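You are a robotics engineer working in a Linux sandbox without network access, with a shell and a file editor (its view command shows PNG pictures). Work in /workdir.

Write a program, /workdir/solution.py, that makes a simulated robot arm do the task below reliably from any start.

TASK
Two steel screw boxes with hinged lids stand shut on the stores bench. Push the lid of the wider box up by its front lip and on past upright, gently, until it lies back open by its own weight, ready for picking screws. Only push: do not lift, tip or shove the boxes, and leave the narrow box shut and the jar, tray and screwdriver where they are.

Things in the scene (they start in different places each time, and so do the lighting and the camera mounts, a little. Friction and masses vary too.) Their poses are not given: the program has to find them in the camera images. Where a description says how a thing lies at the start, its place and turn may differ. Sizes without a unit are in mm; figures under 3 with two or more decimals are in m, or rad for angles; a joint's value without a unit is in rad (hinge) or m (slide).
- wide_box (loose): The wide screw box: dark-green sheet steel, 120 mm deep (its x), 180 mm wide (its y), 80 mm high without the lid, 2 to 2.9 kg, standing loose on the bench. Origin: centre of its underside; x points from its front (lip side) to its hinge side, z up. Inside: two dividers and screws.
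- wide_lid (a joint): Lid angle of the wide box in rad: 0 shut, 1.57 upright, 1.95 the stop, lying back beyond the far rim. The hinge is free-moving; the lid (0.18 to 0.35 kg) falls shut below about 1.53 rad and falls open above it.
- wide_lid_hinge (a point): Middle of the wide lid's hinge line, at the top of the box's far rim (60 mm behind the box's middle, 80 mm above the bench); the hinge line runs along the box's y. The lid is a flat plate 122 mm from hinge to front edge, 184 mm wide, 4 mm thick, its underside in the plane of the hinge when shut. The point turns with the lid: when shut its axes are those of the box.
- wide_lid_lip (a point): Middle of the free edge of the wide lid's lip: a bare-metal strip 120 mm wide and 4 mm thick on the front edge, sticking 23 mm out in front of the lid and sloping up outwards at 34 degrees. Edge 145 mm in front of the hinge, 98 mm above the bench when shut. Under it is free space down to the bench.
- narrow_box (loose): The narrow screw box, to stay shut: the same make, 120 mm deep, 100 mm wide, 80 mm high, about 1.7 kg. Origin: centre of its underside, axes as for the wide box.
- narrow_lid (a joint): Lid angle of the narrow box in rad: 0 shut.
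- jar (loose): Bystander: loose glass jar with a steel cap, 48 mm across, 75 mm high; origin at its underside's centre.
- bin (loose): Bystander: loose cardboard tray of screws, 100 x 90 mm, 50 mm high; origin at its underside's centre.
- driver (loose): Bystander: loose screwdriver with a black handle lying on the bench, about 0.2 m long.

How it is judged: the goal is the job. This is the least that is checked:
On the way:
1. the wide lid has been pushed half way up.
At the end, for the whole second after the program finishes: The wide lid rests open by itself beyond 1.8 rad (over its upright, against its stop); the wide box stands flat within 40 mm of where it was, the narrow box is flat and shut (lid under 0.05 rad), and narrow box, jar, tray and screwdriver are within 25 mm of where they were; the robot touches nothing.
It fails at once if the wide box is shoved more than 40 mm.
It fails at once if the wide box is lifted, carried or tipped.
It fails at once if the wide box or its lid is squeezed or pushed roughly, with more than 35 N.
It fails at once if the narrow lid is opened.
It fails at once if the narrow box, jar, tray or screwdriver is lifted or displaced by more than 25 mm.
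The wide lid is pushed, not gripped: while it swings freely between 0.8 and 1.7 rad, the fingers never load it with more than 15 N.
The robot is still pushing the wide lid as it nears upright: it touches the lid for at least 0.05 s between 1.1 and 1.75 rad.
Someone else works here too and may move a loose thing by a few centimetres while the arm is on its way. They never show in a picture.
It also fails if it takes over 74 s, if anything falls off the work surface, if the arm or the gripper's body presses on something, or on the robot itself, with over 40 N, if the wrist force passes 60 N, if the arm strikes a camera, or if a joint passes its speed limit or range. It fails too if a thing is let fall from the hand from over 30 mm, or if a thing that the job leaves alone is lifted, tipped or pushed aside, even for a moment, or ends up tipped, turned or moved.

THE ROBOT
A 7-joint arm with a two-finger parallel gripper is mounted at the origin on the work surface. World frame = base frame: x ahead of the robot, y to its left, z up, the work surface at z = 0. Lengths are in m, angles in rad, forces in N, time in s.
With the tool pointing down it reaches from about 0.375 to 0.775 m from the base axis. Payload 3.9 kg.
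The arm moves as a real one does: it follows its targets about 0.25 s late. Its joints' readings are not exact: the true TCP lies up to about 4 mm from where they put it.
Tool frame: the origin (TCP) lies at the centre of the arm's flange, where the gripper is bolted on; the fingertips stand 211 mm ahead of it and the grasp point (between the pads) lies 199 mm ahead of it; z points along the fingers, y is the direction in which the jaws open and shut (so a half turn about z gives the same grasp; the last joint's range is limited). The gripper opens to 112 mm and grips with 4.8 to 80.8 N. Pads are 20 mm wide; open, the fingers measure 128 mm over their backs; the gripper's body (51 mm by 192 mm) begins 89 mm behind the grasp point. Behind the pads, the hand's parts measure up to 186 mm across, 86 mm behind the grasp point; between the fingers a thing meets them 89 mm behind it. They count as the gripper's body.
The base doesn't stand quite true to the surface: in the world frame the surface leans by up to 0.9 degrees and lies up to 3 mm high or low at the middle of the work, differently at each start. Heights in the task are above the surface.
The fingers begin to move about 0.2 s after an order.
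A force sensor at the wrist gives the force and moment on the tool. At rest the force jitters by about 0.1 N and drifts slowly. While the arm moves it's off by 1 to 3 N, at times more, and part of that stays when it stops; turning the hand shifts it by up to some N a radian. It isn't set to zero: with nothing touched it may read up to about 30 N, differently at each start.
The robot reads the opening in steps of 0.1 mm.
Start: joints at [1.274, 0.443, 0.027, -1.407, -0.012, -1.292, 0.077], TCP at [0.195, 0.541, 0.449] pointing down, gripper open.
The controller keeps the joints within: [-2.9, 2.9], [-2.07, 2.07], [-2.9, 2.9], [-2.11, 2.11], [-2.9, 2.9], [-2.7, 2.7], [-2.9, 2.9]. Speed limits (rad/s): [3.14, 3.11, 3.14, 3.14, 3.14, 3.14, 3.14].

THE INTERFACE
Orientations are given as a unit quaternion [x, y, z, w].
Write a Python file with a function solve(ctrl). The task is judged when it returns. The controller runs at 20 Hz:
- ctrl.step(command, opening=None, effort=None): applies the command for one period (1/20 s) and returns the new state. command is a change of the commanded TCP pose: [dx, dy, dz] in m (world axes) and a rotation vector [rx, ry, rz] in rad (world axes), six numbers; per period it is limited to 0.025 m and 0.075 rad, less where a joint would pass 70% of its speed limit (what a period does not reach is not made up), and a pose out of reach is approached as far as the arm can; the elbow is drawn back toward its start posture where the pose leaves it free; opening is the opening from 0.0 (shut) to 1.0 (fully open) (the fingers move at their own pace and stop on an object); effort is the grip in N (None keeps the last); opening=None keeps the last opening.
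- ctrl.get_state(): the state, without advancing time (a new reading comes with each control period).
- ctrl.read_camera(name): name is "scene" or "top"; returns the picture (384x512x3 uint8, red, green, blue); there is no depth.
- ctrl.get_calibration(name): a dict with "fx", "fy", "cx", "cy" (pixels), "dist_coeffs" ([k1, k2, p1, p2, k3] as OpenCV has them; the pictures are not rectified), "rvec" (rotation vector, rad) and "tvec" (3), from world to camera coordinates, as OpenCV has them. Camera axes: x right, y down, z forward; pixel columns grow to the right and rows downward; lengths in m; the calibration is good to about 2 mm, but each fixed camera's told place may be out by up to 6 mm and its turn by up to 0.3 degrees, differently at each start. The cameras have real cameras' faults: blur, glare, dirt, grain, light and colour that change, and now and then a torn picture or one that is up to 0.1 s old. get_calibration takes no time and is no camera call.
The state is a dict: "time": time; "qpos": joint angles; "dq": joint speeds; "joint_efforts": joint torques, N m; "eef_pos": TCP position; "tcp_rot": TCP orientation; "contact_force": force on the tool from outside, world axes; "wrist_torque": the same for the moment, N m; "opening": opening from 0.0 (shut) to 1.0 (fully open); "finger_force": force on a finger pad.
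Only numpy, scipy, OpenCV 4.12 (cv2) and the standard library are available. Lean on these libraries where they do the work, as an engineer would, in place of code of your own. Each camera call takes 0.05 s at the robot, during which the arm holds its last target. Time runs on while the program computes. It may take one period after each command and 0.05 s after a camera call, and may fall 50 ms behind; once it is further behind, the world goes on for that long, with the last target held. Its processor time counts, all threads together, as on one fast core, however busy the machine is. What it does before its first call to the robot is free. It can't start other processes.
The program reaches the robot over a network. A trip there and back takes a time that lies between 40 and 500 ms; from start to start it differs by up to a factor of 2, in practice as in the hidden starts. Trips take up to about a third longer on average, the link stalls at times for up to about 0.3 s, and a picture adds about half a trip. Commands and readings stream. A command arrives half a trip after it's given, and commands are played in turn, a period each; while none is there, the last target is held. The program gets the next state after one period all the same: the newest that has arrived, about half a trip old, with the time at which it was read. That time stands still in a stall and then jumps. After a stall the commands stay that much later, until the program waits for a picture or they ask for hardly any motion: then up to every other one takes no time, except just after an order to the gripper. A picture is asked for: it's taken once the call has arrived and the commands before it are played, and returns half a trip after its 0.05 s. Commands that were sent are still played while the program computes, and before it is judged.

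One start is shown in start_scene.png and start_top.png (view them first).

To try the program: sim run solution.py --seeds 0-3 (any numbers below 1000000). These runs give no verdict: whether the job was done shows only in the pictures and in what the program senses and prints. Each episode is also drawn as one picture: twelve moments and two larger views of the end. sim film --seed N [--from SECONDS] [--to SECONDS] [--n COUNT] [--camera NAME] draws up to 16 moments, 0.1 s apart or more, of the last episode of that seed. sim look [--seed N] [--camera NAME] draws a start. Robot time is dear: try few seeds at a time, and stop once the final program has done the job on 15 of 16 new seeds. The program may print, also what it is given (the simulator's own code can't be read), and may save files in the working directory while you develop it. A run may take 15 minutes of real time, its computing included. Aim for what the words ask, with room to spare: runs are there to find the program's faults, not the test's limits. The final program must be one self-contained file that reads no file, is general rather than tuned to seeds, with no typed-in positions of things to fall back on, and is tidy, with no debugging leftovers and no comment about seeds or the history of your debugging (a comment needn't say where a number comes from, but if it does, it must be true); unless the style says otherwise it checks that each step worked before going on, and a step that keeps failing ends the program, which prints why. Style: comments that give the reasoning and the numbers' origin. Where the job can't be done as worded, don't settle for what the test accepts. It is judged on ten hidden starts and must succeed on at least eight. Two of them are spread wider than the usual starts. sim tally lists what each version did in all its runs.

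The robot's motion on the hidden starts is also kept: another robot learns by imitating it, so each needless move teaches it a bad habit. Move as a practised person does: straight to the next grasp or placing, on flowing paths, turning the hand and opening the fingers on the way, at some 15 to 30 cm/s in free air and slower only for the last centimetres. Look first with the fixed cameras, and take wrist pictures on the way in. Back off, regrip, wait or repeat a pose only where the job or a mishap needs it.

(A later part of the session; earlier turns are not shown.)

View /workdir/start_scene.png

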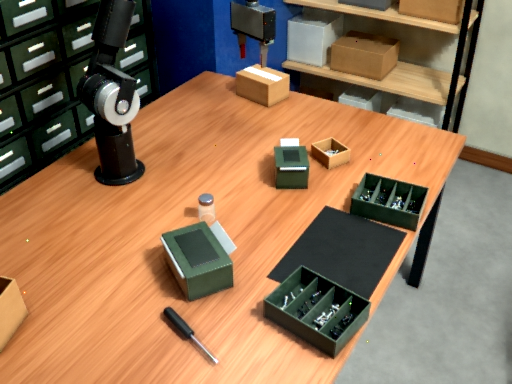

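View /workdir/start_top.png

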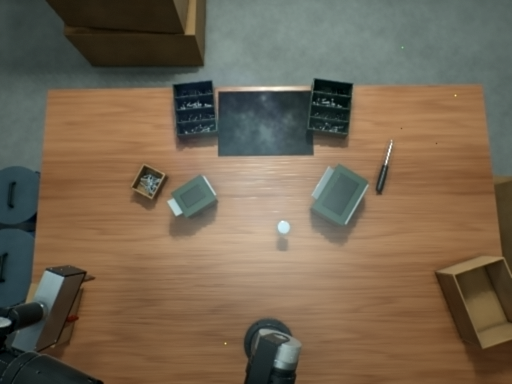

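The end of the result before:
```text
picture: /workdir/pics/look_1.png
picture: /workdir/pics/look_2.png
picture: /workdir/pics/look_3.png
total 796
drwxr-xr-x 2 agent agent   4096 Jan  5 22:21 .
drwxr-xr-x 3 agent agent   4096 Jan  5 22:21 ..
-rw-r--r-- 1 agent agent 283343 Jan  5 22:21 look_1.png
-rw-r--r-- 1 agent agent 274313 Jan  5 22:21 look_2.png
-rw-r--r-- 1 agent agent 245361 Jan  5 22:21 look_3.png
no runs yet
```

```bash
cd /workdir; mkdir -p data; cat > grab.py <<'E'
import numpy as np, pickle, os
def solve(ctrl):
    d={'cal':{n:ctrl.get_calibration(n) for n in('scene','top')},'st':ctrl.get_state()}
    d['im']={n:[] for n in('scene','top')}
    for k in range(2):
        for n in('scene','top'):
            d['im'][n].append(ctrl.read_camera(n))
    print(ctrl.get_state()['time'])
    k=int(abs(d['cal']['top']['tvec'][0])*1e8)%100000
    print(k)
    pickle.dump(d,open(f'/workdir/data/g{k}.pkl','wb'))
E
sim run grab.py --seeds 0-1; ls data pics
```

View /workdir/pics/look_1.png

View /workdir/pics/look_3.png

```text
seed 0: ran (3.62 s)
  peaks (forces smoothed over 0.04 s; joint_speed as a share of its limit): {'wrist_N': 0.04, 'joint_speed': 0.0}
  printed:
    2.1083
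    63423
seed 1: ran (3.1 s)
  peaks (forces smoothed over 0.04 s; joint_speed as a share of its limit): {'wrist_N': 0.15, 'joint_speed': 0.0}
  printed:
    1.675
    63082
2 run
data:
g63082.pkl
g63423.pkl

pics:
look_1.png
look_2.png
look_3.png
```

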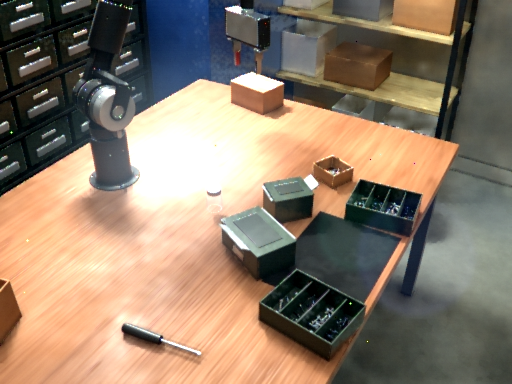

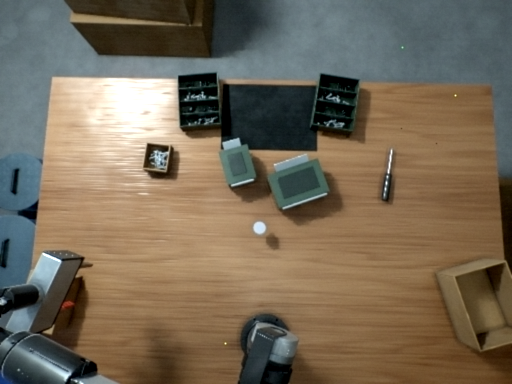

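```bash
cd /workdir; mkdir -p looks; time for s in $(seq 0 29); do for c in top scene; do sim look --seed $s --camera $c >/dev/null; mv pics/look_$s.png looks/${c}_$s.png; done; done
python3 -c "
import cv2,numpy as np,pickle,glob
ims=[cv2.resize(cv2.imread(f'looks/top_{s}.png')[60:300,110:430],None,fx=1,fy=1) for s in range(30)]
for s,i in enumerate(ims): cv2.putText(i,str(s),(5,230),0,.7,(255,255,255),2)
cv2.imwrite('sheet.png',np.vstack([np.hstack(ims[r*5:r*5+5]) for r in range(6)]))
for f in glob.glob('data/*.pkl'):
    d=pickle.load(open(f,'rb'));print(d['cal'],d['st'])
    for n,c in d['cal'].items():
        R=cv2.Rodrigues(np.array(c['rvec']))[0];print(n,-R.T@np.array(c['tvec']))
"
```

View /workdir/sheet.png

```text
mv: cannot stat 'pics/look_0.png': No such file or directory
mv: cannot stat 'pics/look_0.png': No such file or directory
mv: cannot stat 'pics/look_1.png': No such file or directory
mv: cannot stat 'pics/look_2.png': No such file or directory
mv: cannot stat 'pics/look_3.png': No such file or directory
mv: cannot stat 'pics/look_4.png': No such file or directory
mv: cannot stat 'pics/look_5.png': No such file or directory
mv: cannot stat 'pics/look_6.png': No such file or directory
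mv: cannot stat 'pics/look_7.png': No such file or directory
mv: cannot stat 'pics/look_8.png': No such file or directory
mv: cannot stat 'pics/look_9.png': No such file or directory
mv: cannot stat 'pics/look_10.png': No such file or directory
mv: cannot stat 'pics/look_11.png': No such file or directory
mv: cannot stat 'pics/look_12.png': No such file or directory
mv: cannot stat 'pics/look_13.png': No such file or directory
mv: cannot stat 'pics/look_14.png': No such file or directory
mv: cannot stat 'pics/look_15.png': No such file or directory
mv: cannot stat 'pics/look_16.png': No such file or directory
mv: cannot stat 'pics/look_17.png': No such file or directory
mv: cannot stat 'pics/look_18.png': No such file or directory
mv: cannot stat 'pics/look_19.png': No such file or directory
mv: cannot stat 'pics/look_20.png': No such file or directory
mv: cannot stat 'pics/look_21.png': No such file or directory
mv: cannot stat 'pics/look_22.png': No such file or directory
mv: cannot stat 'pics/look_23.png': No such file or directory
mv: cannot stat 'pics/look_24.png': No such file or directory
mv: cannot stat 'pics/look_25.png': No such file or directory
mv: cannot stat 'pics/look_26.png': No such file or directory
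mv: cannot stat 'pics/look_27.png': No such file or directory
mv: cannot stat 'pics/look_28.png': No such file or directory
mv: cannot stat 'pics/look_29.png': No such file or directory

real	1m31.960s
user	0m1.463s
sys	0m0.355s
[ WARN:0@0.011] global loadsave.cpp:275 findDecoder imread_('looks/top_0.png'): can't open/read file: check file path/integrity
Traceback (most recent call last):
  File "<string>", line 3, in <module>
    ims=[cv2.resize(cv2.imread(f'looks/top_{s}.png')[60:300,110:430],None,fx=1,fy=1) for s in range(30)]
                    ~~~~~~~~~~~~~~~~~~~~~~~~~~~~~~~~^^^^^^^^^^^^^^^^
TypeError: 'NoneType' object is not subscriptable
```

```text
The path /workdir/sheet.png does not exist. Please provide a valid path.
```

```bash
cd /workdir; ls pics looks; sim look --seed 5 --camera top
```

```text
looks:
top_1.png
top_10.png
top_11.png
top_12.png
top_13.png
top_14.png
top_15.png
top_16.png
top_17.png
top_18.png
top_19.png
top_2.png
top_20.png
top_21.png
top_22.png
top_23.png
top_24.png
top_25.png
top_26.png
top_27.png
top_28.png
top_29.png
top_3.png
top_4.png
top_5.png
top_6.png
top_7.png
top_8.png
top_9.png

pics:
look_30.png
look_31.png
look_32.png
look_33.png
look_34.png
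look_35.png
look_36.png
look_37.png
look_38.png
look_39.png
look_40.png
look_41.png
look_42.png
look_43.png
look_44.png
look_45.png
look_46.png
look_47.png
look_48.png
look_49.png
look_50.png
look_51.png
look_52.png
look_53.png
look_54.png
look_55.png
look_56.png
look_57.png
look_58.png
look_59.png
look_60.png
look_61.png
look_62.png
look_63.png
picture: /workdir/pics/look_64.png
```

```bash
cd /workdir; for k in $(seq 1 29); do mv looks/top_$k.png pics/look_$k.png; done; for s in $(seq 0 29); do mv pics/look_$((4+2*s)).png looks/top_$s.png; mv pics/look_$((5+2*s)).png looks/scene_$s.png; done
python3 -c "
import cv2,numpy as np,pickle,glob
ims=[cv2.resize(cv2.imread(f'looks/top_{s}.png')[60:300,110:430],None,fx=1,fy=1) for s in range(30)]
for s,i in enumerate(ims): cv2.putText(i,str(s),(5,230),0,.7,(255,255,255),2)
cv2.imwrite('sheet.png',np.vstack([np.hstack(ims[r*5:r*5+5]) for r in range(6)]))
ims=[cv2.imread(f'looks/scene_{s}.png')[110:350,110:430].copy() for s in range(30)]
for s,i in enumerate(ims): cv2.putText(i,str(s),(5,230),0,.7,(255,255,255),2)
cv2.imwrite('sheet2.png',np.vstack([np.hstack(ims[r*5:r*5+5]) for r in range(6)]))
for f in glob.glob('data/*.pkl'):
    d=pickle.load(open(f,'rb'));print(d['cal'],d['st'])
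    for n,c in d['cal'].items():
        R=cv2.Rodrigues(np.array(c['rvec']))[0];print(n,-R.T@np.array(c['tvec']))
"
```

View /workdir/sheet.png

View /workdir/sheet2.png

```text
{'scene': {'fx': 541.2800000000001, 'fy': 541.2800000000001, 'cx': 250.3, 'cy': 196.78, 'dist_coeffs': array([-0.1741,  0.    ,  0.    ,  0.    ,  0.    ]), 'rvec': array([ 2.12487971,  0.59590574, -0.30030736]), 'tvec': array([-0.45253354, -0.07196832,  1.80147288])}, 'top': {'fx': 351.8186666666667, 'fy': 351.8186666666667, 'cx': 255.5, 'cy': 191.5, 'dist_coeffs': array([-0.05,  0.06,  0.  ,  0.  ,  0.  ]), 'rvec': array([ 2.12677756, -2.14352823,  0.16498661]), 'tvec': array([0.01763424, 0.52972929, 1.18249901])}} {'time': 0.0, 'qpos': array([ 1.2738995 ,  0.44352967,  0.02749193, -1.40802525, -0.01209972,
       -1.29160132,  0.07700374]), 'dq': array([-0.00268299, -0.00119832, -0.00235618, -0.00047247,  0.00123176,
        0.00504278,  0.00045231]), 'joint_efforts': array([-5.98020223e-02, -3.30617716e+01, -1.56298563e+00,  1.29769373e+01,
       -7.25881805e-01, -1.71572496e-02,  7.06926910e-03]), 'eef_pos': array([0.1948234 , 0.54091537, 0.44862745]), 'tcp_rot': array([ 8.18190153e-01,  5.74947283e-01, -5.92986080e-04,  3.78849673e-04]), 'contact_force': array([  3.55126704,   6.7390726 , -11.28243072]), 'wrist_torque': array([ 0.16238258, -0.20994974, -0.07611506]), 'finger_force': 0.0, 'opening': 1.0000089206066012}
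scene [ 1.16402422 -1.05817498  0.99024436]
top [0.33436432 0.0068973  1.25195085]
{'scene': {'fx': 541.2800000000001, 'fy': 541.2800000000001, 'cx': 250.3, 'cy': 196.78, 'dist_coeffs': array([-0.1741,  0.    ,  0.    ,  0.    ,  0.    ]), 'rvec': array([ 2.10422973,  0.57962331, -0.31243628]), 'tvec': array([-0.45775773, -0.06505067,  1.79588284])}, 'top': {'fx': 351.8186666666667, 'fy': 351.8186666666667, 'cx': 255.5, 'cy': 191.5, 'dist_coeffs': array([-0.05,  0.06,  0.  ,  0.  ,  0.  ]), 'rvec': array([ 2.11751692, -2.16074238,  0.16596204]), 'tvec': array([0.03963082, 0.52588064, 1.20530881])}} {'time': 0.0, 'qpos': array([ 1.27391501,  0.44352062,  0.02749371, -1.40802295, -0.01209503,
       -1.29160291,  0.07699896]), 'dq': array([-0.00238018, -0.00018873,  0.00284222,  0.00287291,  0.00179179,
        0.00112541,  0.00103331]), 'joint_efforts': array([-4.24634448e-01, -4.07125117e+01, -1.65061423e+00,  1.78740318e+01,
       -7.47157647e-01,  2.08376981e-02,  6.95805270e-03]), 'eef_pos': array([0.19481331, 0.54091774, 0.44863322]), 'tcp_rot': array([ 8.18184237e-01,  5.74955708e-01, -5.90804558e-04,  3.73810212e-04]), 'contact_force': array([ 0.97967203, -6.48620126, -2.91099063]), 'wrist_torque': array([-0.06839761,  0.01658013, -0.07598742]), 'finger_force': 0.0, 'opening': 1.0000089206066012}
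scene [ 1.17840632 -1.07049949  0.95097755]
top [0.33233337 0.02896823 1.27263732]
```

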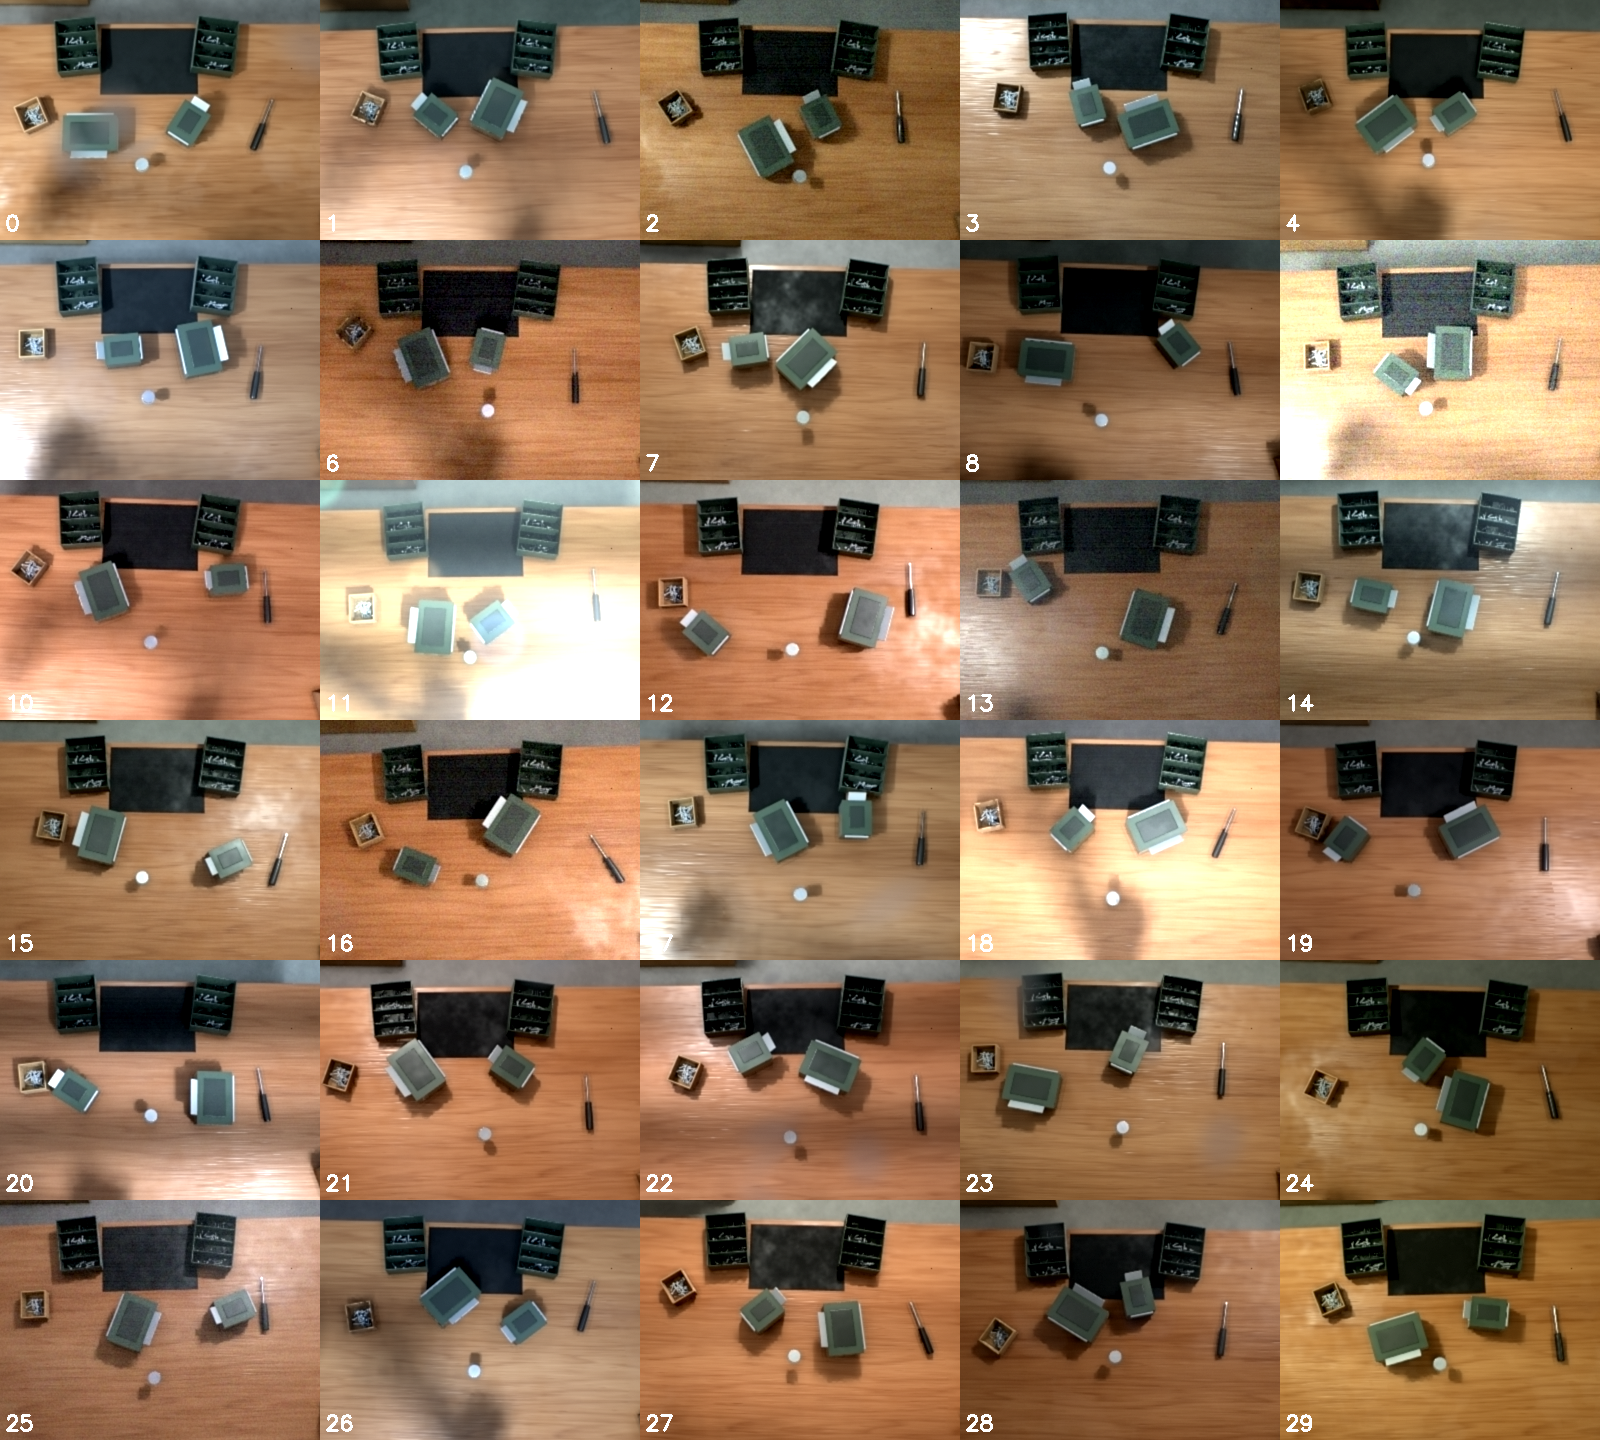

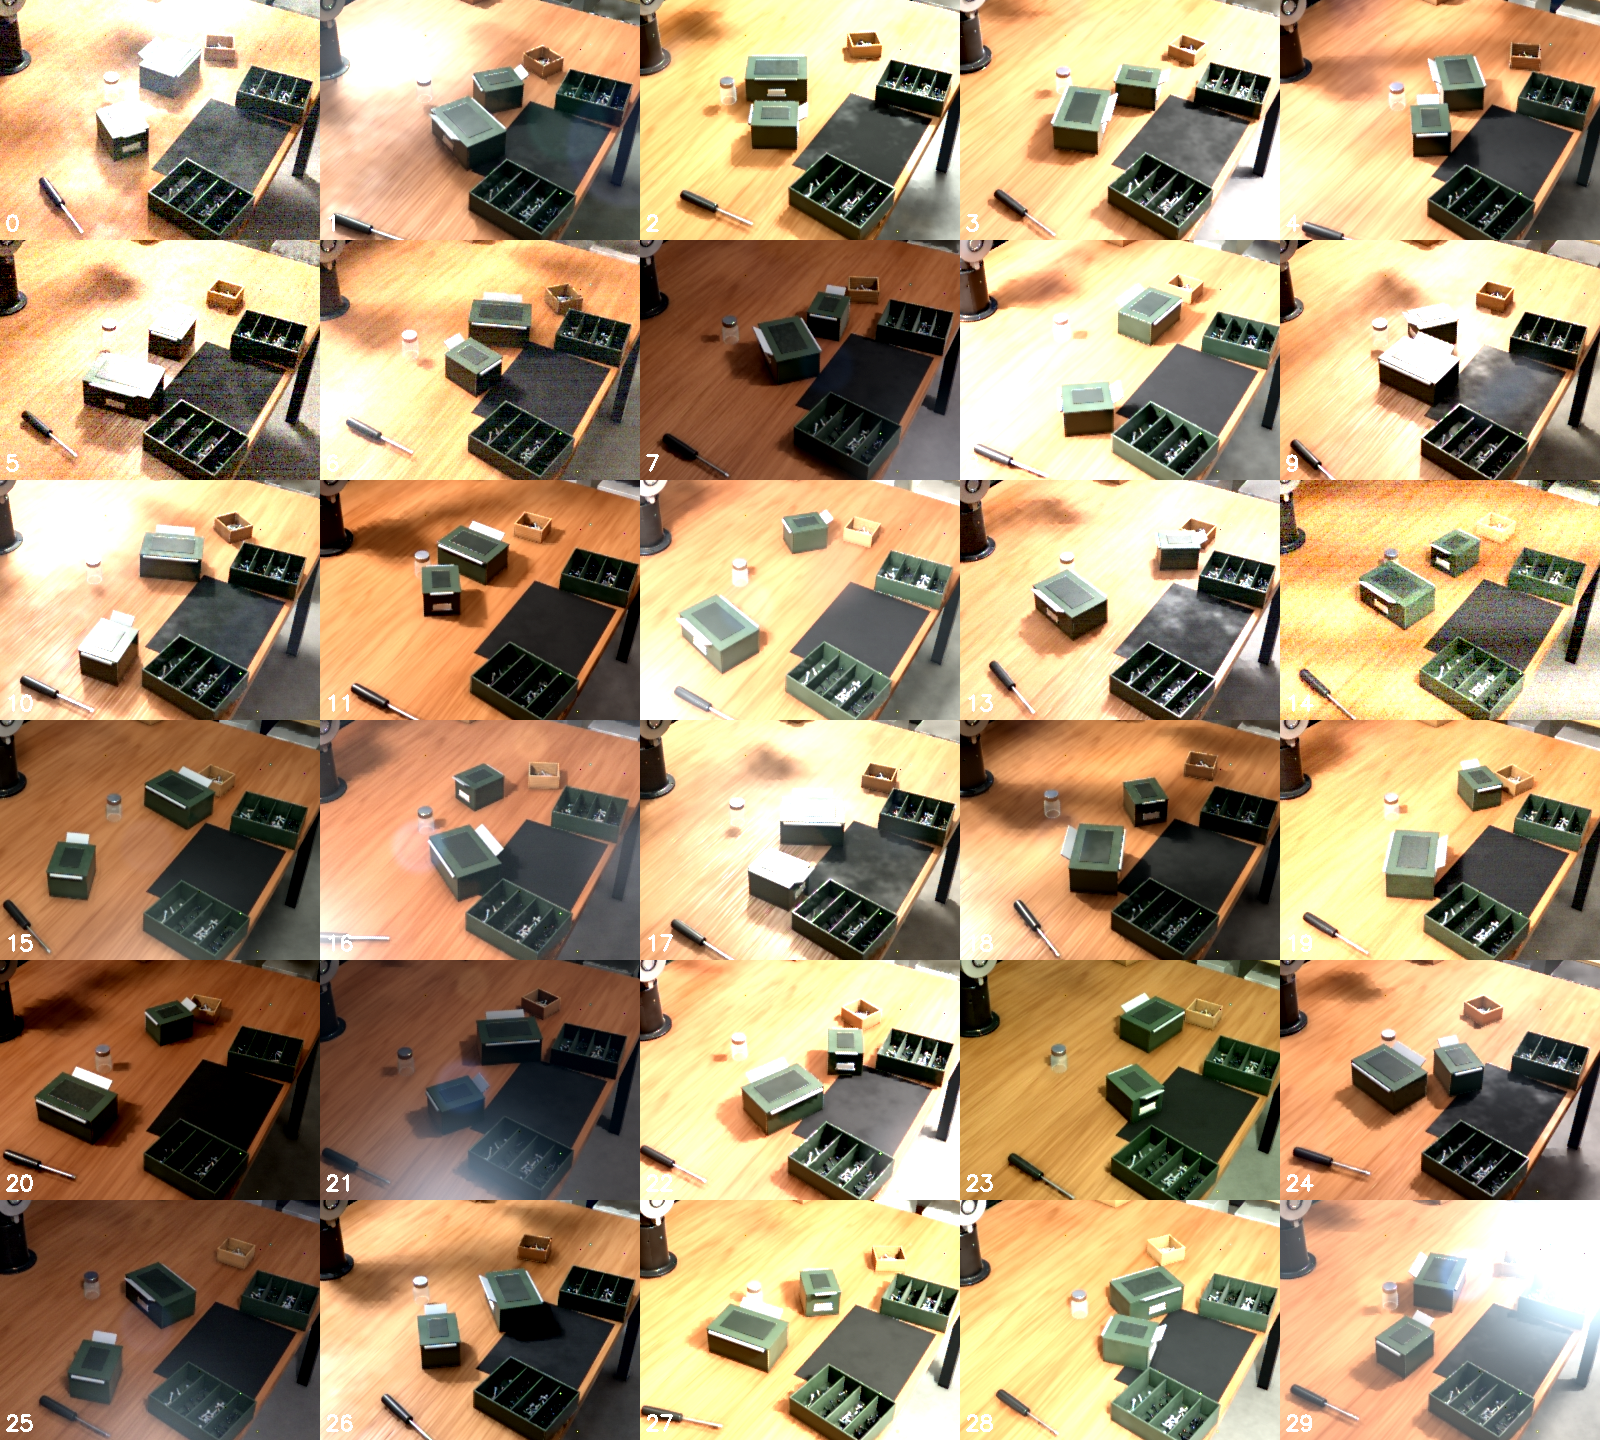

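```bash
cd /workdir; python3 -c "
import cv2,numpy as np
def c(f,x,y,w=80,k=5): return cv2.resize(cv2.imread(f)[y-w//2:y+w//2,x-w//2:x+w//2],(400,400),interpolation=cv2.INTER_CUBIC)
a=[c('looks/top_3.png',298,182),c('looks/top_7.png',278,182),c('looks/top_21.png',206,170),c('looks/top_26.png',240,155)]
b=[c('start_scene.png',255,45,90),c('looks/scene_1.png',250,45,90),c('looks/top_3.png',55,290,110),c('start_scene.png',200,258,100)]
cv2.imwrite('z.png',np.vstack([np.hstack(a),np.hstack(b)]))"
```

View /workdir/z.png

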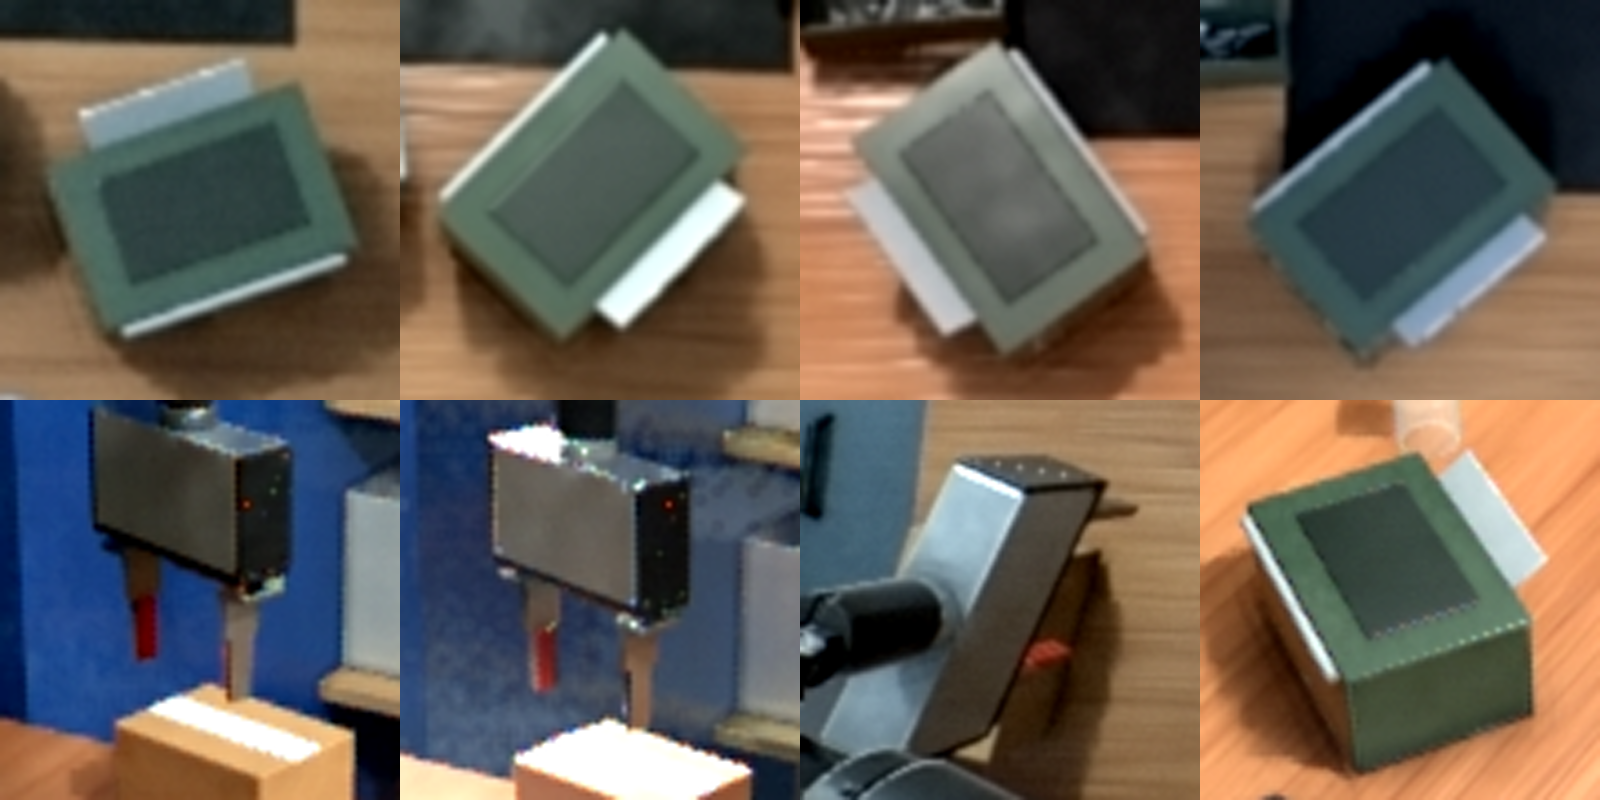

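```bash
cd /workdir; cat > ident.py <<'E'
import numpy as np, pickle
from scipy.spatial.transform import Rotation as R
def solve(ctrl):
    d={'cal':{n:ctrl.get_calibration(n) for n in('scene','top')},'log':[],'pics':[]}
    s=ctrl.get_state(); p=s['eef_pos'].copy(); r=R.from_quat(s['tcp_rot'])
    def pic(): d['pics'].append((ctrl.read_camera('top'),ctrl.read_camera('scene'),ctrl.get_state(),p.copy(),r.as_quat()))
    def ori(az,t):
        az,t=np.radians([az,t]); z=-np.array([np.sin(t)*np.cos(az),np.sin(t)*np.sin(az),np.cos(t)]); y=np.array([-np.sin(az),np.cos(az),0])
        c=[R.from_matrix(np.c_[np.cross(k*y,z),k*y,z]) for k in(1,-1)]
        return min(c,key=lambda q:(q*r.inv()).magnitude())
    pic()
    for tip,az,t,T in [((.55,.15,.17),100,55,2.5),((.62,0,.17),150,50,2),((.5,-.1,.17),45,50,2.5),((.55,-.1,.17),-90,55,3),((.5,0,.17),-45,50,2)]:
        r1=ori(az,t); t0=p+r.apply([0,0,.211]); r0=r; rv=(r1*r0.inv()).as_rotvec(); n=int(T*20)
        for i in range(1,n+8):
            u=min(i/n,1); u=u*u*(3-2*u); rn=R.from_rotvec(rv*u)*r0; pn=t0+(np.array(tip)-t0)*u-rn.apply([0,0,.211])
            s=ctrl.step(np.r_[pn-p,(rn*r.inv()).as_rotvec()],opening=0.0,effort=10); p,r=pn,rn
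            d['log'].append((s,p,r.as_quat()))
        pic(); s=ctrl.get_state(); print(round(s['time'],2),s['qpos'].round(2),((s['eef_pos']-p)*1000).round(1),s['contact_force'].round(1),s['opening'],s['finger_force'])
    pickle.dump(d,open('/workdir/data/ident.pkl','wb'))
E
sim run ident.py --seeds 3; python3 -c "
import pickle,cv2,numpy as np
d=pickle.load(open('data/ident.pkl','rb'))
P=d['pics']
cv2.imwrite('z.png',np.vstack([np.hstack([P[i][k] for i in r]) for r in((0,1,2),(3,4,5)) for k in(0,1)])[...,::-1])"
```

View /workdir/z.png

```text
seed 3: ran (21.96 s)
  peaks (forces smoothed over 0.04 s; joint_speed as a share of its limit): {'wrist_N': 0.83, 'joint_speed': 0.47}
  printed:
    4.91 [ 0.86  0.87 -0.18 -1.4  -0.65 -1.49 -0.78] [-0.  -0.3  0.5] [ 2.6  0.3 -0.3] 0.004603033006244424 0.0
    8.44 [ 0.89  0.64 -0.81 -2.11 -1.94 -0.19 -0.38] [-0.1  0.9  0.6] [ 2.8 -0.1 -0.2] 0.004603033006244424 0.0
    12.48 [ 0.52  1.43 -1.56 -1.13 -2.57  1.73  1.64] [-0.1 -1.1 -0.1] [ 3.1 -0.3 -0.4] 0.004603033006244424 0.0
    16.98 [-0.5   0.91 -0.32 -1.35 -2.28  1.75  0.53] [ 0.3 -1.2 -0. ] [ 2.9 -0.   0.4] 0.004603033006244424 0.0
    20.49 [-0.23  0.94 -0.24 -1.13 -2.66  1.93  0.29] [-0.1 -1.2 -0.1] [2.7 0.  0.6] 0.004603033006244424 0.0
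seed 3 drawn, picture: /workdir/pics/film_3_3.png
1 run
```

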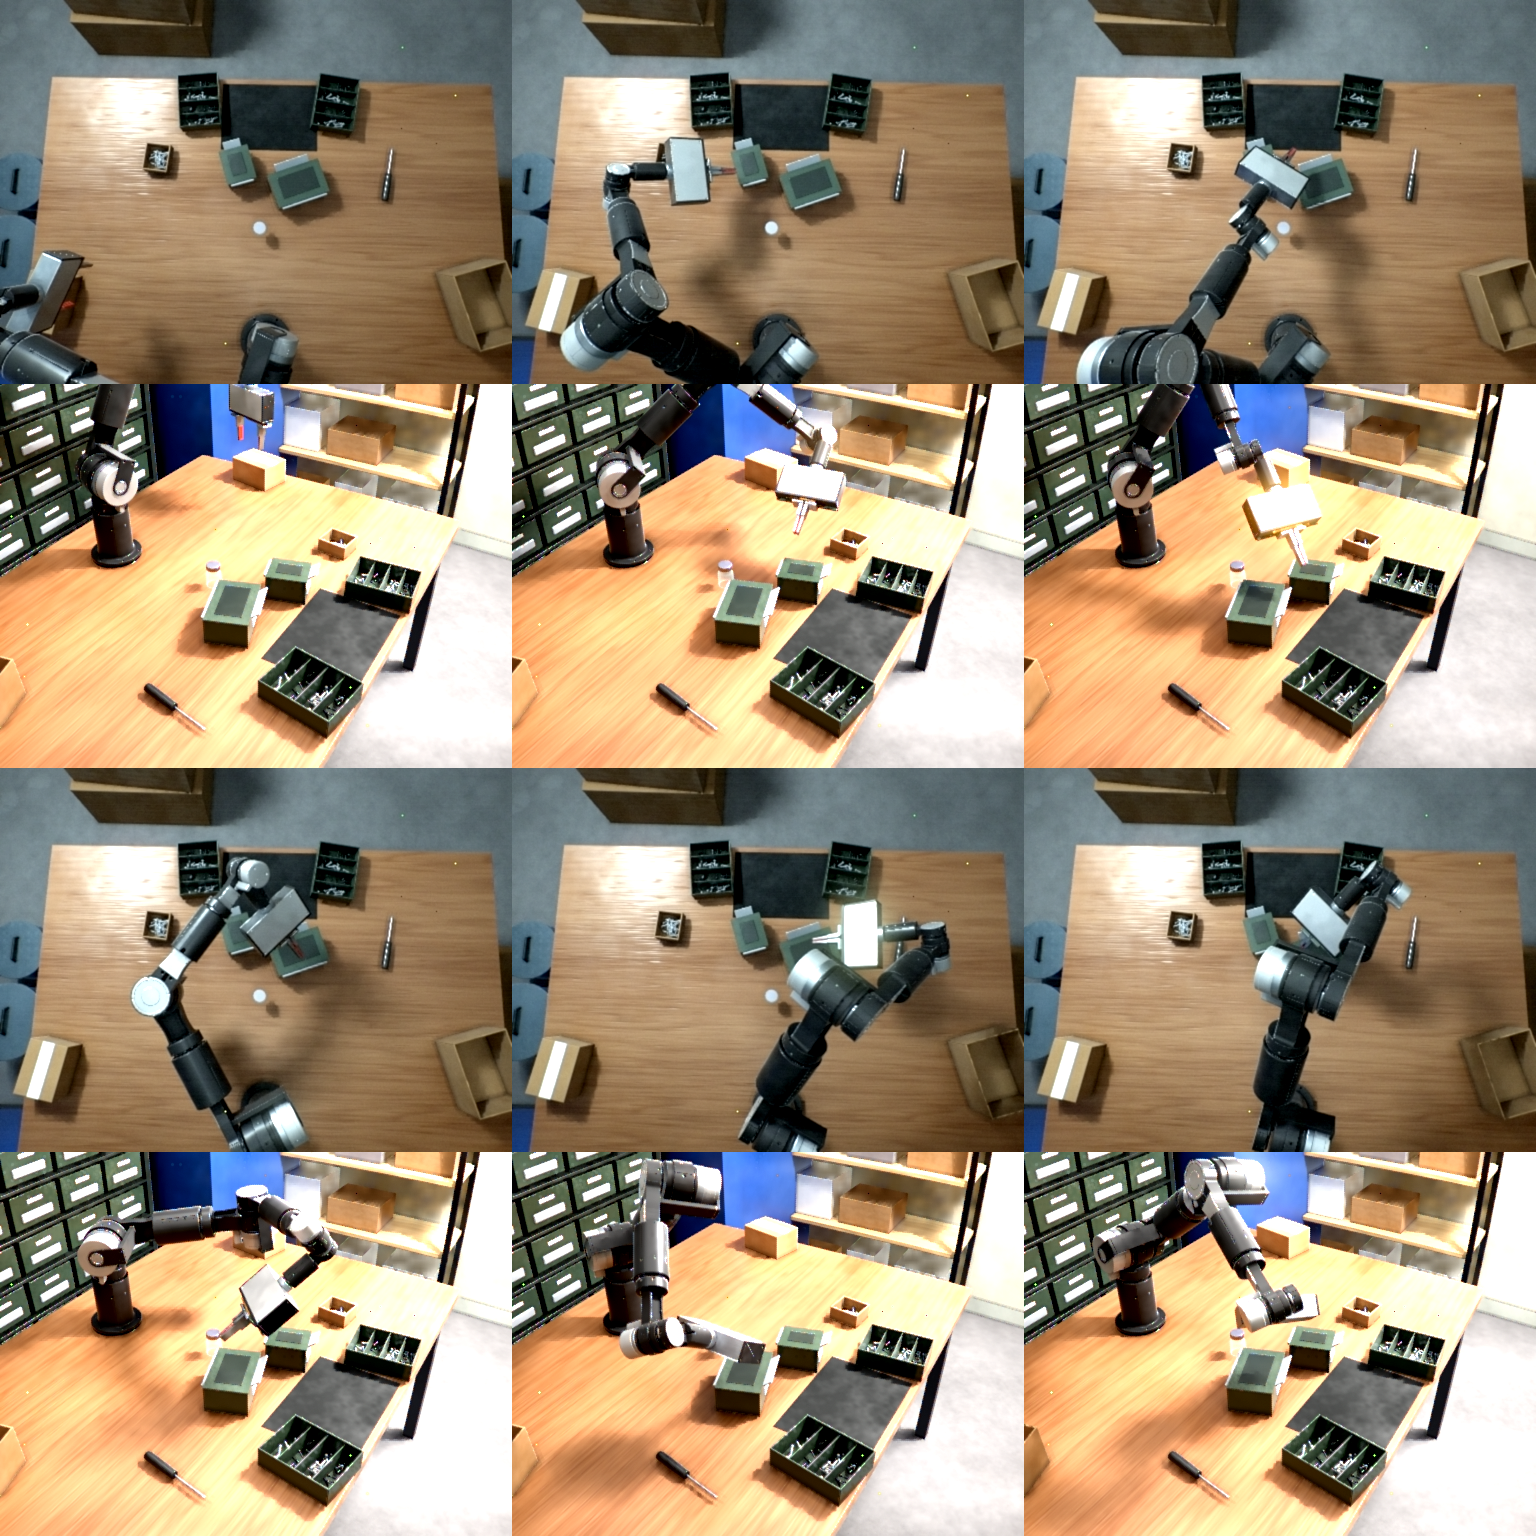

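```bash
cd /workdir; cat > fitk.py <<'E'
import pickle,numpy as np
from scipy.spatial.transform import Rotation as R
from scipy.optimize import least_squares
np.set_printoptions(suppress=True,precision=4,linewidth=150)
d=pickle.load(open('data/ident.pkl','rb'));L=d['log']
Q=np.array([l[0]['qpos'] for l in L]);P=np.array([l[0]['eef_pos'] for l in L]);O=R.from_quat([l[0]['tcp_rot'] for l in L])
import itertools
def fk(Q,ax,off):
    r=R.identity(len(Q));p=np.zeros((len(Q),3))
    for i in range(7):
        p=p+r.apply(off[i]); r=r*R.from_rotvec(Q[:,i,None]*ax[i])
    return p+r.apply(off[7]),r
z=np.array([0,0,1.]);y=np.array([0,1.,0])
best=[]
for s in itertools.product((1,-1),repeat=5):
    ax=[z,y,z*s[0],y*s[1],z*s[2],y*s[3],z*s[4]]
    _,r=fk(Q,ax,np.zeros((8,3)));e=r.inv()*O;best.append(((e*e.mean().inv()).magnitude().mean(),s,e.mean().as_rotvec()))
b=min(best,key=lambda b:b[0]);print(b);s=b[1];ax=[z,y,z*s[0],y*s[1],z*s[2],y*s[3],z*s[4]]
def mk(x):
    o=np.zeros((8,3));o[[1,3,5,7],2]=x;return o
f=least_squares(lambda x:(fk(Q,ax,mk(x))[0]-P).ravel(),[.3,.4,.4,.1]);print(f.x,np.abs(f.fun).max())
f=least_squares(lambda x:np.r_[(fk(Q,ax,x.reshape(8,3))[0]-P).ravel(),1e-3*x],np.zeros(24));print(f.x.reshape(8,3),np.abs(f.fun).max())
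for l in L[:62:3]: print(l[0]['time'],l[0]['qpos'],l[0]['eef_pos'],l[1],l[0]['contact_force'].round(1))
E
python3 fitk.py
```

```text
(np.float64(3.1701716469269587e-16), (1, -1, 1, -1, 1), array([0.    , 0.    , 3.1416]))
[0.2824 0.5014 0.3481 0.1522] 0.05509489681156708
[[ 0.     -0.      0.1383]
 [ 0.      0.0382  0.1383]
 [-0.      0.0382  0.2328]
 [ 0.     -0.0344  0.2328]
 [-0.     -0.0344  0.1934]
 [-0.     -0.0232  0.1934]
 [-0.     -0.0232  0.0703]
 [-0.      0.      0.0703]] 0.0002328099686788336
0.9833 [ 1.2739  0.4435  0.0275 -1.408  -0.0121 -1.2916  0.077 ] [0.1948 0.5409 0.4486] [0.1953 0.5407 0.4485] [ 3.2 -0.1  0.3]
1.15 [ 1.2739  0.4435  0.0275 -1.408  -0.0121 -1.2916  0.077 ] [0.1948 0.5409 0.4486] [0.2016 0.5375 0.4474] [3.1 0.1 0.4]
1.2917 [ 1.2739  0.4435  0.0275 -1.408  -0.0121 -1.2916  0.077 ] [0.1948 0.5409 0.4486] [0.2146 0.5309 0.4447] [ 3.2 -0.   0.3]
1.4417 [ 1.2739  0.4435  0.0275 -1.408  -0.0121 -1.2916  0.077 ] [0.1948 0.5409 0.4486] [0.2331 0.5215 0.4405] [3.2 0.  0.4]
1.5917 [ 1.2729  0.4435  0.0275 -1.408  -0.0121 -1.2944  0.0705] [0.1952 0.5404 0.4486] [0.2559 0.5095 0.4345] [ 2.5 -0.3  0.9]
1.7417 [ 1.2609  0.4435  0.0275 -1.4069 -0.0153 -1.3117  0.0498] [0.2016 0.5358 0.4492] [0.282  0.4954 0.4265] [ 3.8 -1.2  1. ]
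1.9 [ 1.2386  0.4518  0.0275 -1.4007 -0.025  -1.3398  0.0129] [0.2145 0.5299 0.4473] [0.3102 0.4795 0.4164] [ 3.  -0.6 -1.1]
2.0417 [ 1.211   0.4665  0.0248 -1.3949 -0.0393 -1.3746 -0.035 ] [0.2318 0.5217 0.4422] [0.3394 0.4621 0.4044] [ 1.3 -0.3  0.7]
2.1833 [ 1.1784  0.4839  0.0209 -1.3883 -0.0611 -1.4149 -0.0942] [0.2527 0.511  0.4366] [0.3688 0.4435 0.3905] [ 2.7  0.1 -0.5]
2.35 [ 1.1362  0.5104  0.0141 -1.3803 -0.0979 -1.464  -0.1742] [0.281  0.4959 0.4279] [0.3974 0.4241 0.3753] [3.6 1.4 0.1]
2.4917 [ 1.0991  0.5377  0.0061 -1.3745 -0.139  -1.5026 -0.2479] [0.3074 0.4813 0.4185] [0.4245 0.4042 0.3594] [ 2.1 -1.2 -0.7]
2.6417 [ 1.0601  0.5708 -0.0048 -1.3703 -0.1917 -1.5367 -0.3284] [0.3364 0.4642 0.4067] [0.4494 0.3846 0.3433] [ 5.6  1.8 -2.4]
2.8 [ 1.0207  0.6093 -0.0192 -1.3687 -0.2557 -1.5621 -0.4127] [0.3672 0.4449 0.3923] [0.4715 0.366  0.328 ] [ 3.3 -0.6 -0.6]
2.95 [ 0.9858  0.648  -0.0356 -1.3687 -0.3214 -1.5748 -0.4888] [0.3959 0.4259 0.3776] [0.4901 0.3492 0.3143] [ 2.3 -0.9 -0.9]
3.0833 [ 0.9574  0.6831 -0.0522 -1.3687 -0.3814 -1.5772 -0.551 ] [0.4205 0.4092 0.3645] [0.5048 0.3353 0.3031] [ 0.3 -0.2 -1.3]
3.225 [ 0.9301  0.7201 -0.0714 -1.371  -0.4442 -1.5772 -0.6097] [0.4443 0.3907 0.3506] [0.5148 0.3254 0.2952] [ 2.9 -1.3 -0.1]
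3.3917 [ 0.9022  0.7617 -0.095  -1.3774 -0.513  -1.5638 -0.6673] [0.4691 0.3699 0.3336] [0.5197 0.3206 0.2913] [ 2.2 -1.7 -0.6]
3.55 [ 0.8806  0.7972 -0.117  -1.3829 -0.5694 -1.546  -0.71  ] [0.4889 0.3523 0.3192] [0.52   0.3202 0.291 ] [ 2.2  1.5 -0. ]
3.6583 [ 0.8689  0.8182 -0.1311 -1.3865 -0.6015 -1.5326 -0.7325] [0.4999 0.3419 0.3106] [0.52   0.3202 0.291 ] [ 3.7 -0.6 -0. ]
5.0 [ 0.8574  0.8665 -0.1793 -1.3954 -0.6543 -1.4934 -0.7799] [0.5199 0.32   0.2915] [0.5199 0.3199 0.2911] [ 2.6  0.  -0.4]
5.1083 [ 0.8575  0.8665 -0.1793 -1.3954 -0.654  -1.4934 -0.7799] [0.5198 0.32   0.2914] [0.518  0.315  0.2914] [ 2.8 -0.2 -0.2]
```

```bash
cd /workdir; cat > fitc.py <<'E'
import pickle,numpy as np,cv2
from scipy.spatial.transform import Rotation as R
np.set_printoptions(suppress=True,precision=3,linewidth=150)
d=pickle.load(open('data/ident.pkl','rb'));L=d['log']
AX=np.array([[0,0,1],[0,1,0],[0,0,1],[0,-1,0],[0,0,1],[0,-1,0],[0,0,1.]])
OFF=np.array([[0,0,.2766],[0,.0764,0],[0,0,.4656],[0,-.0688,0],[0,0,.3868],[0,-.0464,0],[0,0,.1406]])
LIM=np.array([2.9,2.07,2.9,2.11,2.9,2.7,2.9])
def fk(q):
    r=np.eye(3);p=np.zeros(3);P=[];A=[]
    for i in range(7):
        p=p+r@OFF[i];P.append(p);A.append(r@AX[i]);r=r@cv2.Rodrigues(AX[i]*q[i])[0]
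    P=np.array(P);A=np.array(A)
    return p,r@np.diag([-1,-1,1]),np.r_[np.cross(A,p-P).T,A.T]
q0=d['pics'][0][2]['qpos']
print([p[2]['qpos'] for p in d['pics'][1:]])
for k in (0,.005,.01,.02,.05,.1):
  for w in ([1]*7,[0,0,1,0,0,0,0],[0,1,1,1,1,1,0]):
    q=q0.copy();out=[]
    for i,(s,p,o) in enumerate(L):
        for it in range(3):
            pp,r,J=fk(q);e=np.r_[p-pp,(R.from_quat(o)*R.from_matrix(r).inv()).as_rotvec()]
            Ji=J.T@np.linalg.inv(J@J.T+1e-5*np.eye(6))
            q=np.clip(q+Ji@e+(k*(np.eye(7)-Ji@J)@((q0-q)*w) if it==0 else 0),-LIM,LIM)
        if i in(56,103):out.append(q)
    print(k,w,*out)
E
python3 fitc.py
cat > rect.py <<'E'
import pickle,numpy as np,cv2
from scipy.spatial.transform import Rotation as R
d=pickle.load(open('data/ident.pkl','rb'))
def proj(c,P): return cv2.projectPoints(P.reshape(-1,3),c['rvec'],c['tvec'],np.array([[c['fx'],0,c['cx']],[0,c['fy'],c['cy']],[0,0,1]]),c['dist_coeffs'])[0].reshape(P.shape[:-1]+(2,)).astype('f')
out=[]
for i,cam,xx in((1,0,.0255),(1,0,.01),(1,1,.01),(4,0,.0255),(3,0,.0255)):
    s=d['pics'][i][2];r=R.from_quat(s['tcp_rot']).as_matrix()
    Y,Z=np.meshgrid(np.arange(-250,250)*.0005,np.arange(-40,460)*.0005)
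    P=np.stack([0*Y+xx*np.sign(r[2,0]),Y,Z],-1)@r.T+s['eef_pos']
    out.append(cv2.remap(d['pics'][i][cam],proj(d['cal'][['top','scene'][cam]],P),None,cv2.INTER_CUBIC))
X,Y=np.meshgrid(np.arange(-250,250)*.0005,np.arange(-250,250)*.0005)
P=np.stack([X,Y,0*X+.084],-1)@R.from_euler('z',np.radians(200)).as_matrix().T+[.525,-.115,0]
out.append(cv2.remap(d['pics'][0][0],proj(d['cal']['top'],P),None,cv2.INTER_CUBIC))
for o in out:
    o[::20,10::20]=(255,255,0)
cv2.imwrite('z.png',np.vstack([np.hstack(out[:3]),np.hstack(out[3:])])[...,::-1])
E
python3 rect.py
```

View /workdir/z.png

```text
[array([ 0.857,  0.867, -0.179, -1.395, -0.655, -1.493, -0.78 ]), array([ 0.891,  0.64 , -0.808, -2.108, -1.945, -0.188, -0.384]), array([ 0.515,  1.428, -1.562, -1.125, -2.572,  1.734,  1.638]), array([-0.501,  0.906, -0.323, -1.349, -2.275,  1.748,  0.534]), array([-0.226,  0.942, -0.244, -1.133, -2.663,  1.931,  0.292])]
0 [1, 1, 1, 1, 1, 1, 1] [ 0.831  0.855 -0.131 -1.405 -0.683 -1.509 -0.758] [ 0.725  0.526 -0.553 -2.11  -1.824 -0.358 -0.569]
0 [0, 0, 1, 0, 0, 0, 0] [ 0.831  0.855 -0.131 -1.405 -0.683 -1.509 -0.758] [ 0.725  0.526 -0.553 -2.11  -1.824 -0.358 -0.569]
0 [0, 1, 1, 1, 1, 1, 0] [ 0.831  0.855 -0.131 -1.405 -0.683 -1.509 -0.758] [ 0.725  0.526 -0.553 -2.11  -1.824 -0.358 -0.569]
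0.005 [1, 1, 1, 1, 1, 1, 1] [ 0.833  0.856 -0.135 -1.404 -0.681 -1.508 -0.759] [ 0.724  0.525 -0.55  -2.11  -1.824 -0.359 -0.57 ]
0.005 [0, 0, 1, 0, 0, 0, 0] [ 0.825  0.852 -0.121 -1.407 -0.689 -1.512 -0.753] [ 0.703  0.514 -0.521 -2.11  -1.819 -0.376 -0.582]
0.005 [0, 1, 1, 1, 1, 1, 0] [ 0.837  0.858 -0.143 -1.402 -0.676 -1.505 -0.763] [ 0.716  0.521 -0.54  -2.11  -1.822 -0.365 -0.575]
0.01 [1, 1, 1, 1, 1, 1, 1] [ 0.835  0.857 -0.138 -1.403 -0.679 -1.507 -0.761] [ 0.72   0.523 -0.545 -2.11  -1.823 -0.362 -0.572]
0.01 [0, 0, 1, 0, 0, 0, 0] [ 0.82   0.85  -0.112 -1.409 -0.694 -1.515 -0.75 ] [ 0.682  0.504 -0.494 -2.11  -1.815 -0.391 -0.593]
0.01 [0, 1, 1, 1, 1, 1, 0] [ 0.843  0.861 -0.153 -1.4   -0.67  -1.502 -0.767] [ 0.705  0.515 -0.525 -2.11  -1.82  -0.374 -0.581]
0.02 [1, 1, 1, 1, 1, 1, 1] [ 0.838  0.858 -0.144 -1.402 -0.675 -1.505 -0.763] [ 0.71   0.518 -0.532 -2.11  -1.821 -0.37  -0.578]
0.02 [0, 0, 1, 0, 0, 0, 0] [ 0.81   0.846 -0.096 -1.412 -0.703 -1.521 -0.743] [ 0.648  0.488 -0.448 -2.11  -1.81  -0.415 -0.608]
0.02 [0, 1, 1, 1, 1, 1, 0] [ 0.853  0.866 -0.171 -1.396 -0.659 -1.496 -0.775] [ 0.68   0.503 -0.491 -2.11  -1.815 -0.392 -0.594]
0.05 [1, 1, 1, 1, 1, 1, 1] [ 0.845  0.861 -0.156 -1.399 -0.668 -1.501 -0.769] [ 0.679  0.502 -0.489 -2.11  -1.815 -0.394 -0.594]
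0.05 [0, 0, 1, 0, 0, 0, 0] [ 0.788  0.837 -0.058 -1.42  -0.724 -1.534 -0.727] [ 0.578  0.46  -0.357 -2.11  -1.804 -0.461 -0.634]
0.05 [0, 1, 1, 1, 1, 1, 0] [ 0.874  0.876 -0.209 -1.388 -0.636 -1.484 -0.792] [ 0.603  0.469 -0.389 -2.11  -1.806 -0.445 -0.626]
0.1 [1, 1, 1, 1, 1, 1, 1] [ 0.85   0.864 -0.165 -1.398 -0.663 -1.498 -0.773] [ 0.643  0.486 -0.442 -2.11  -1.81  -0.418 -0.61 ]
0.1 [0, 0, 1, 0, 0, 0, 0] [ 0.766  0.829 -0.02  -1.428 -0.745 -1.547 -0.712] [ 0.512  0.436 -0.273 -2.11  -1.801 -0.499 -0.654]
0.1 [0, 1, 1, 1, 1, 1, 0] [ 0.891  0.885 -0.239 -1.382 -0.617 -1.474 -0.806] [ 0.506  0.434 -0.265 -2.11  -1.801 -0.503 -0.655]
```

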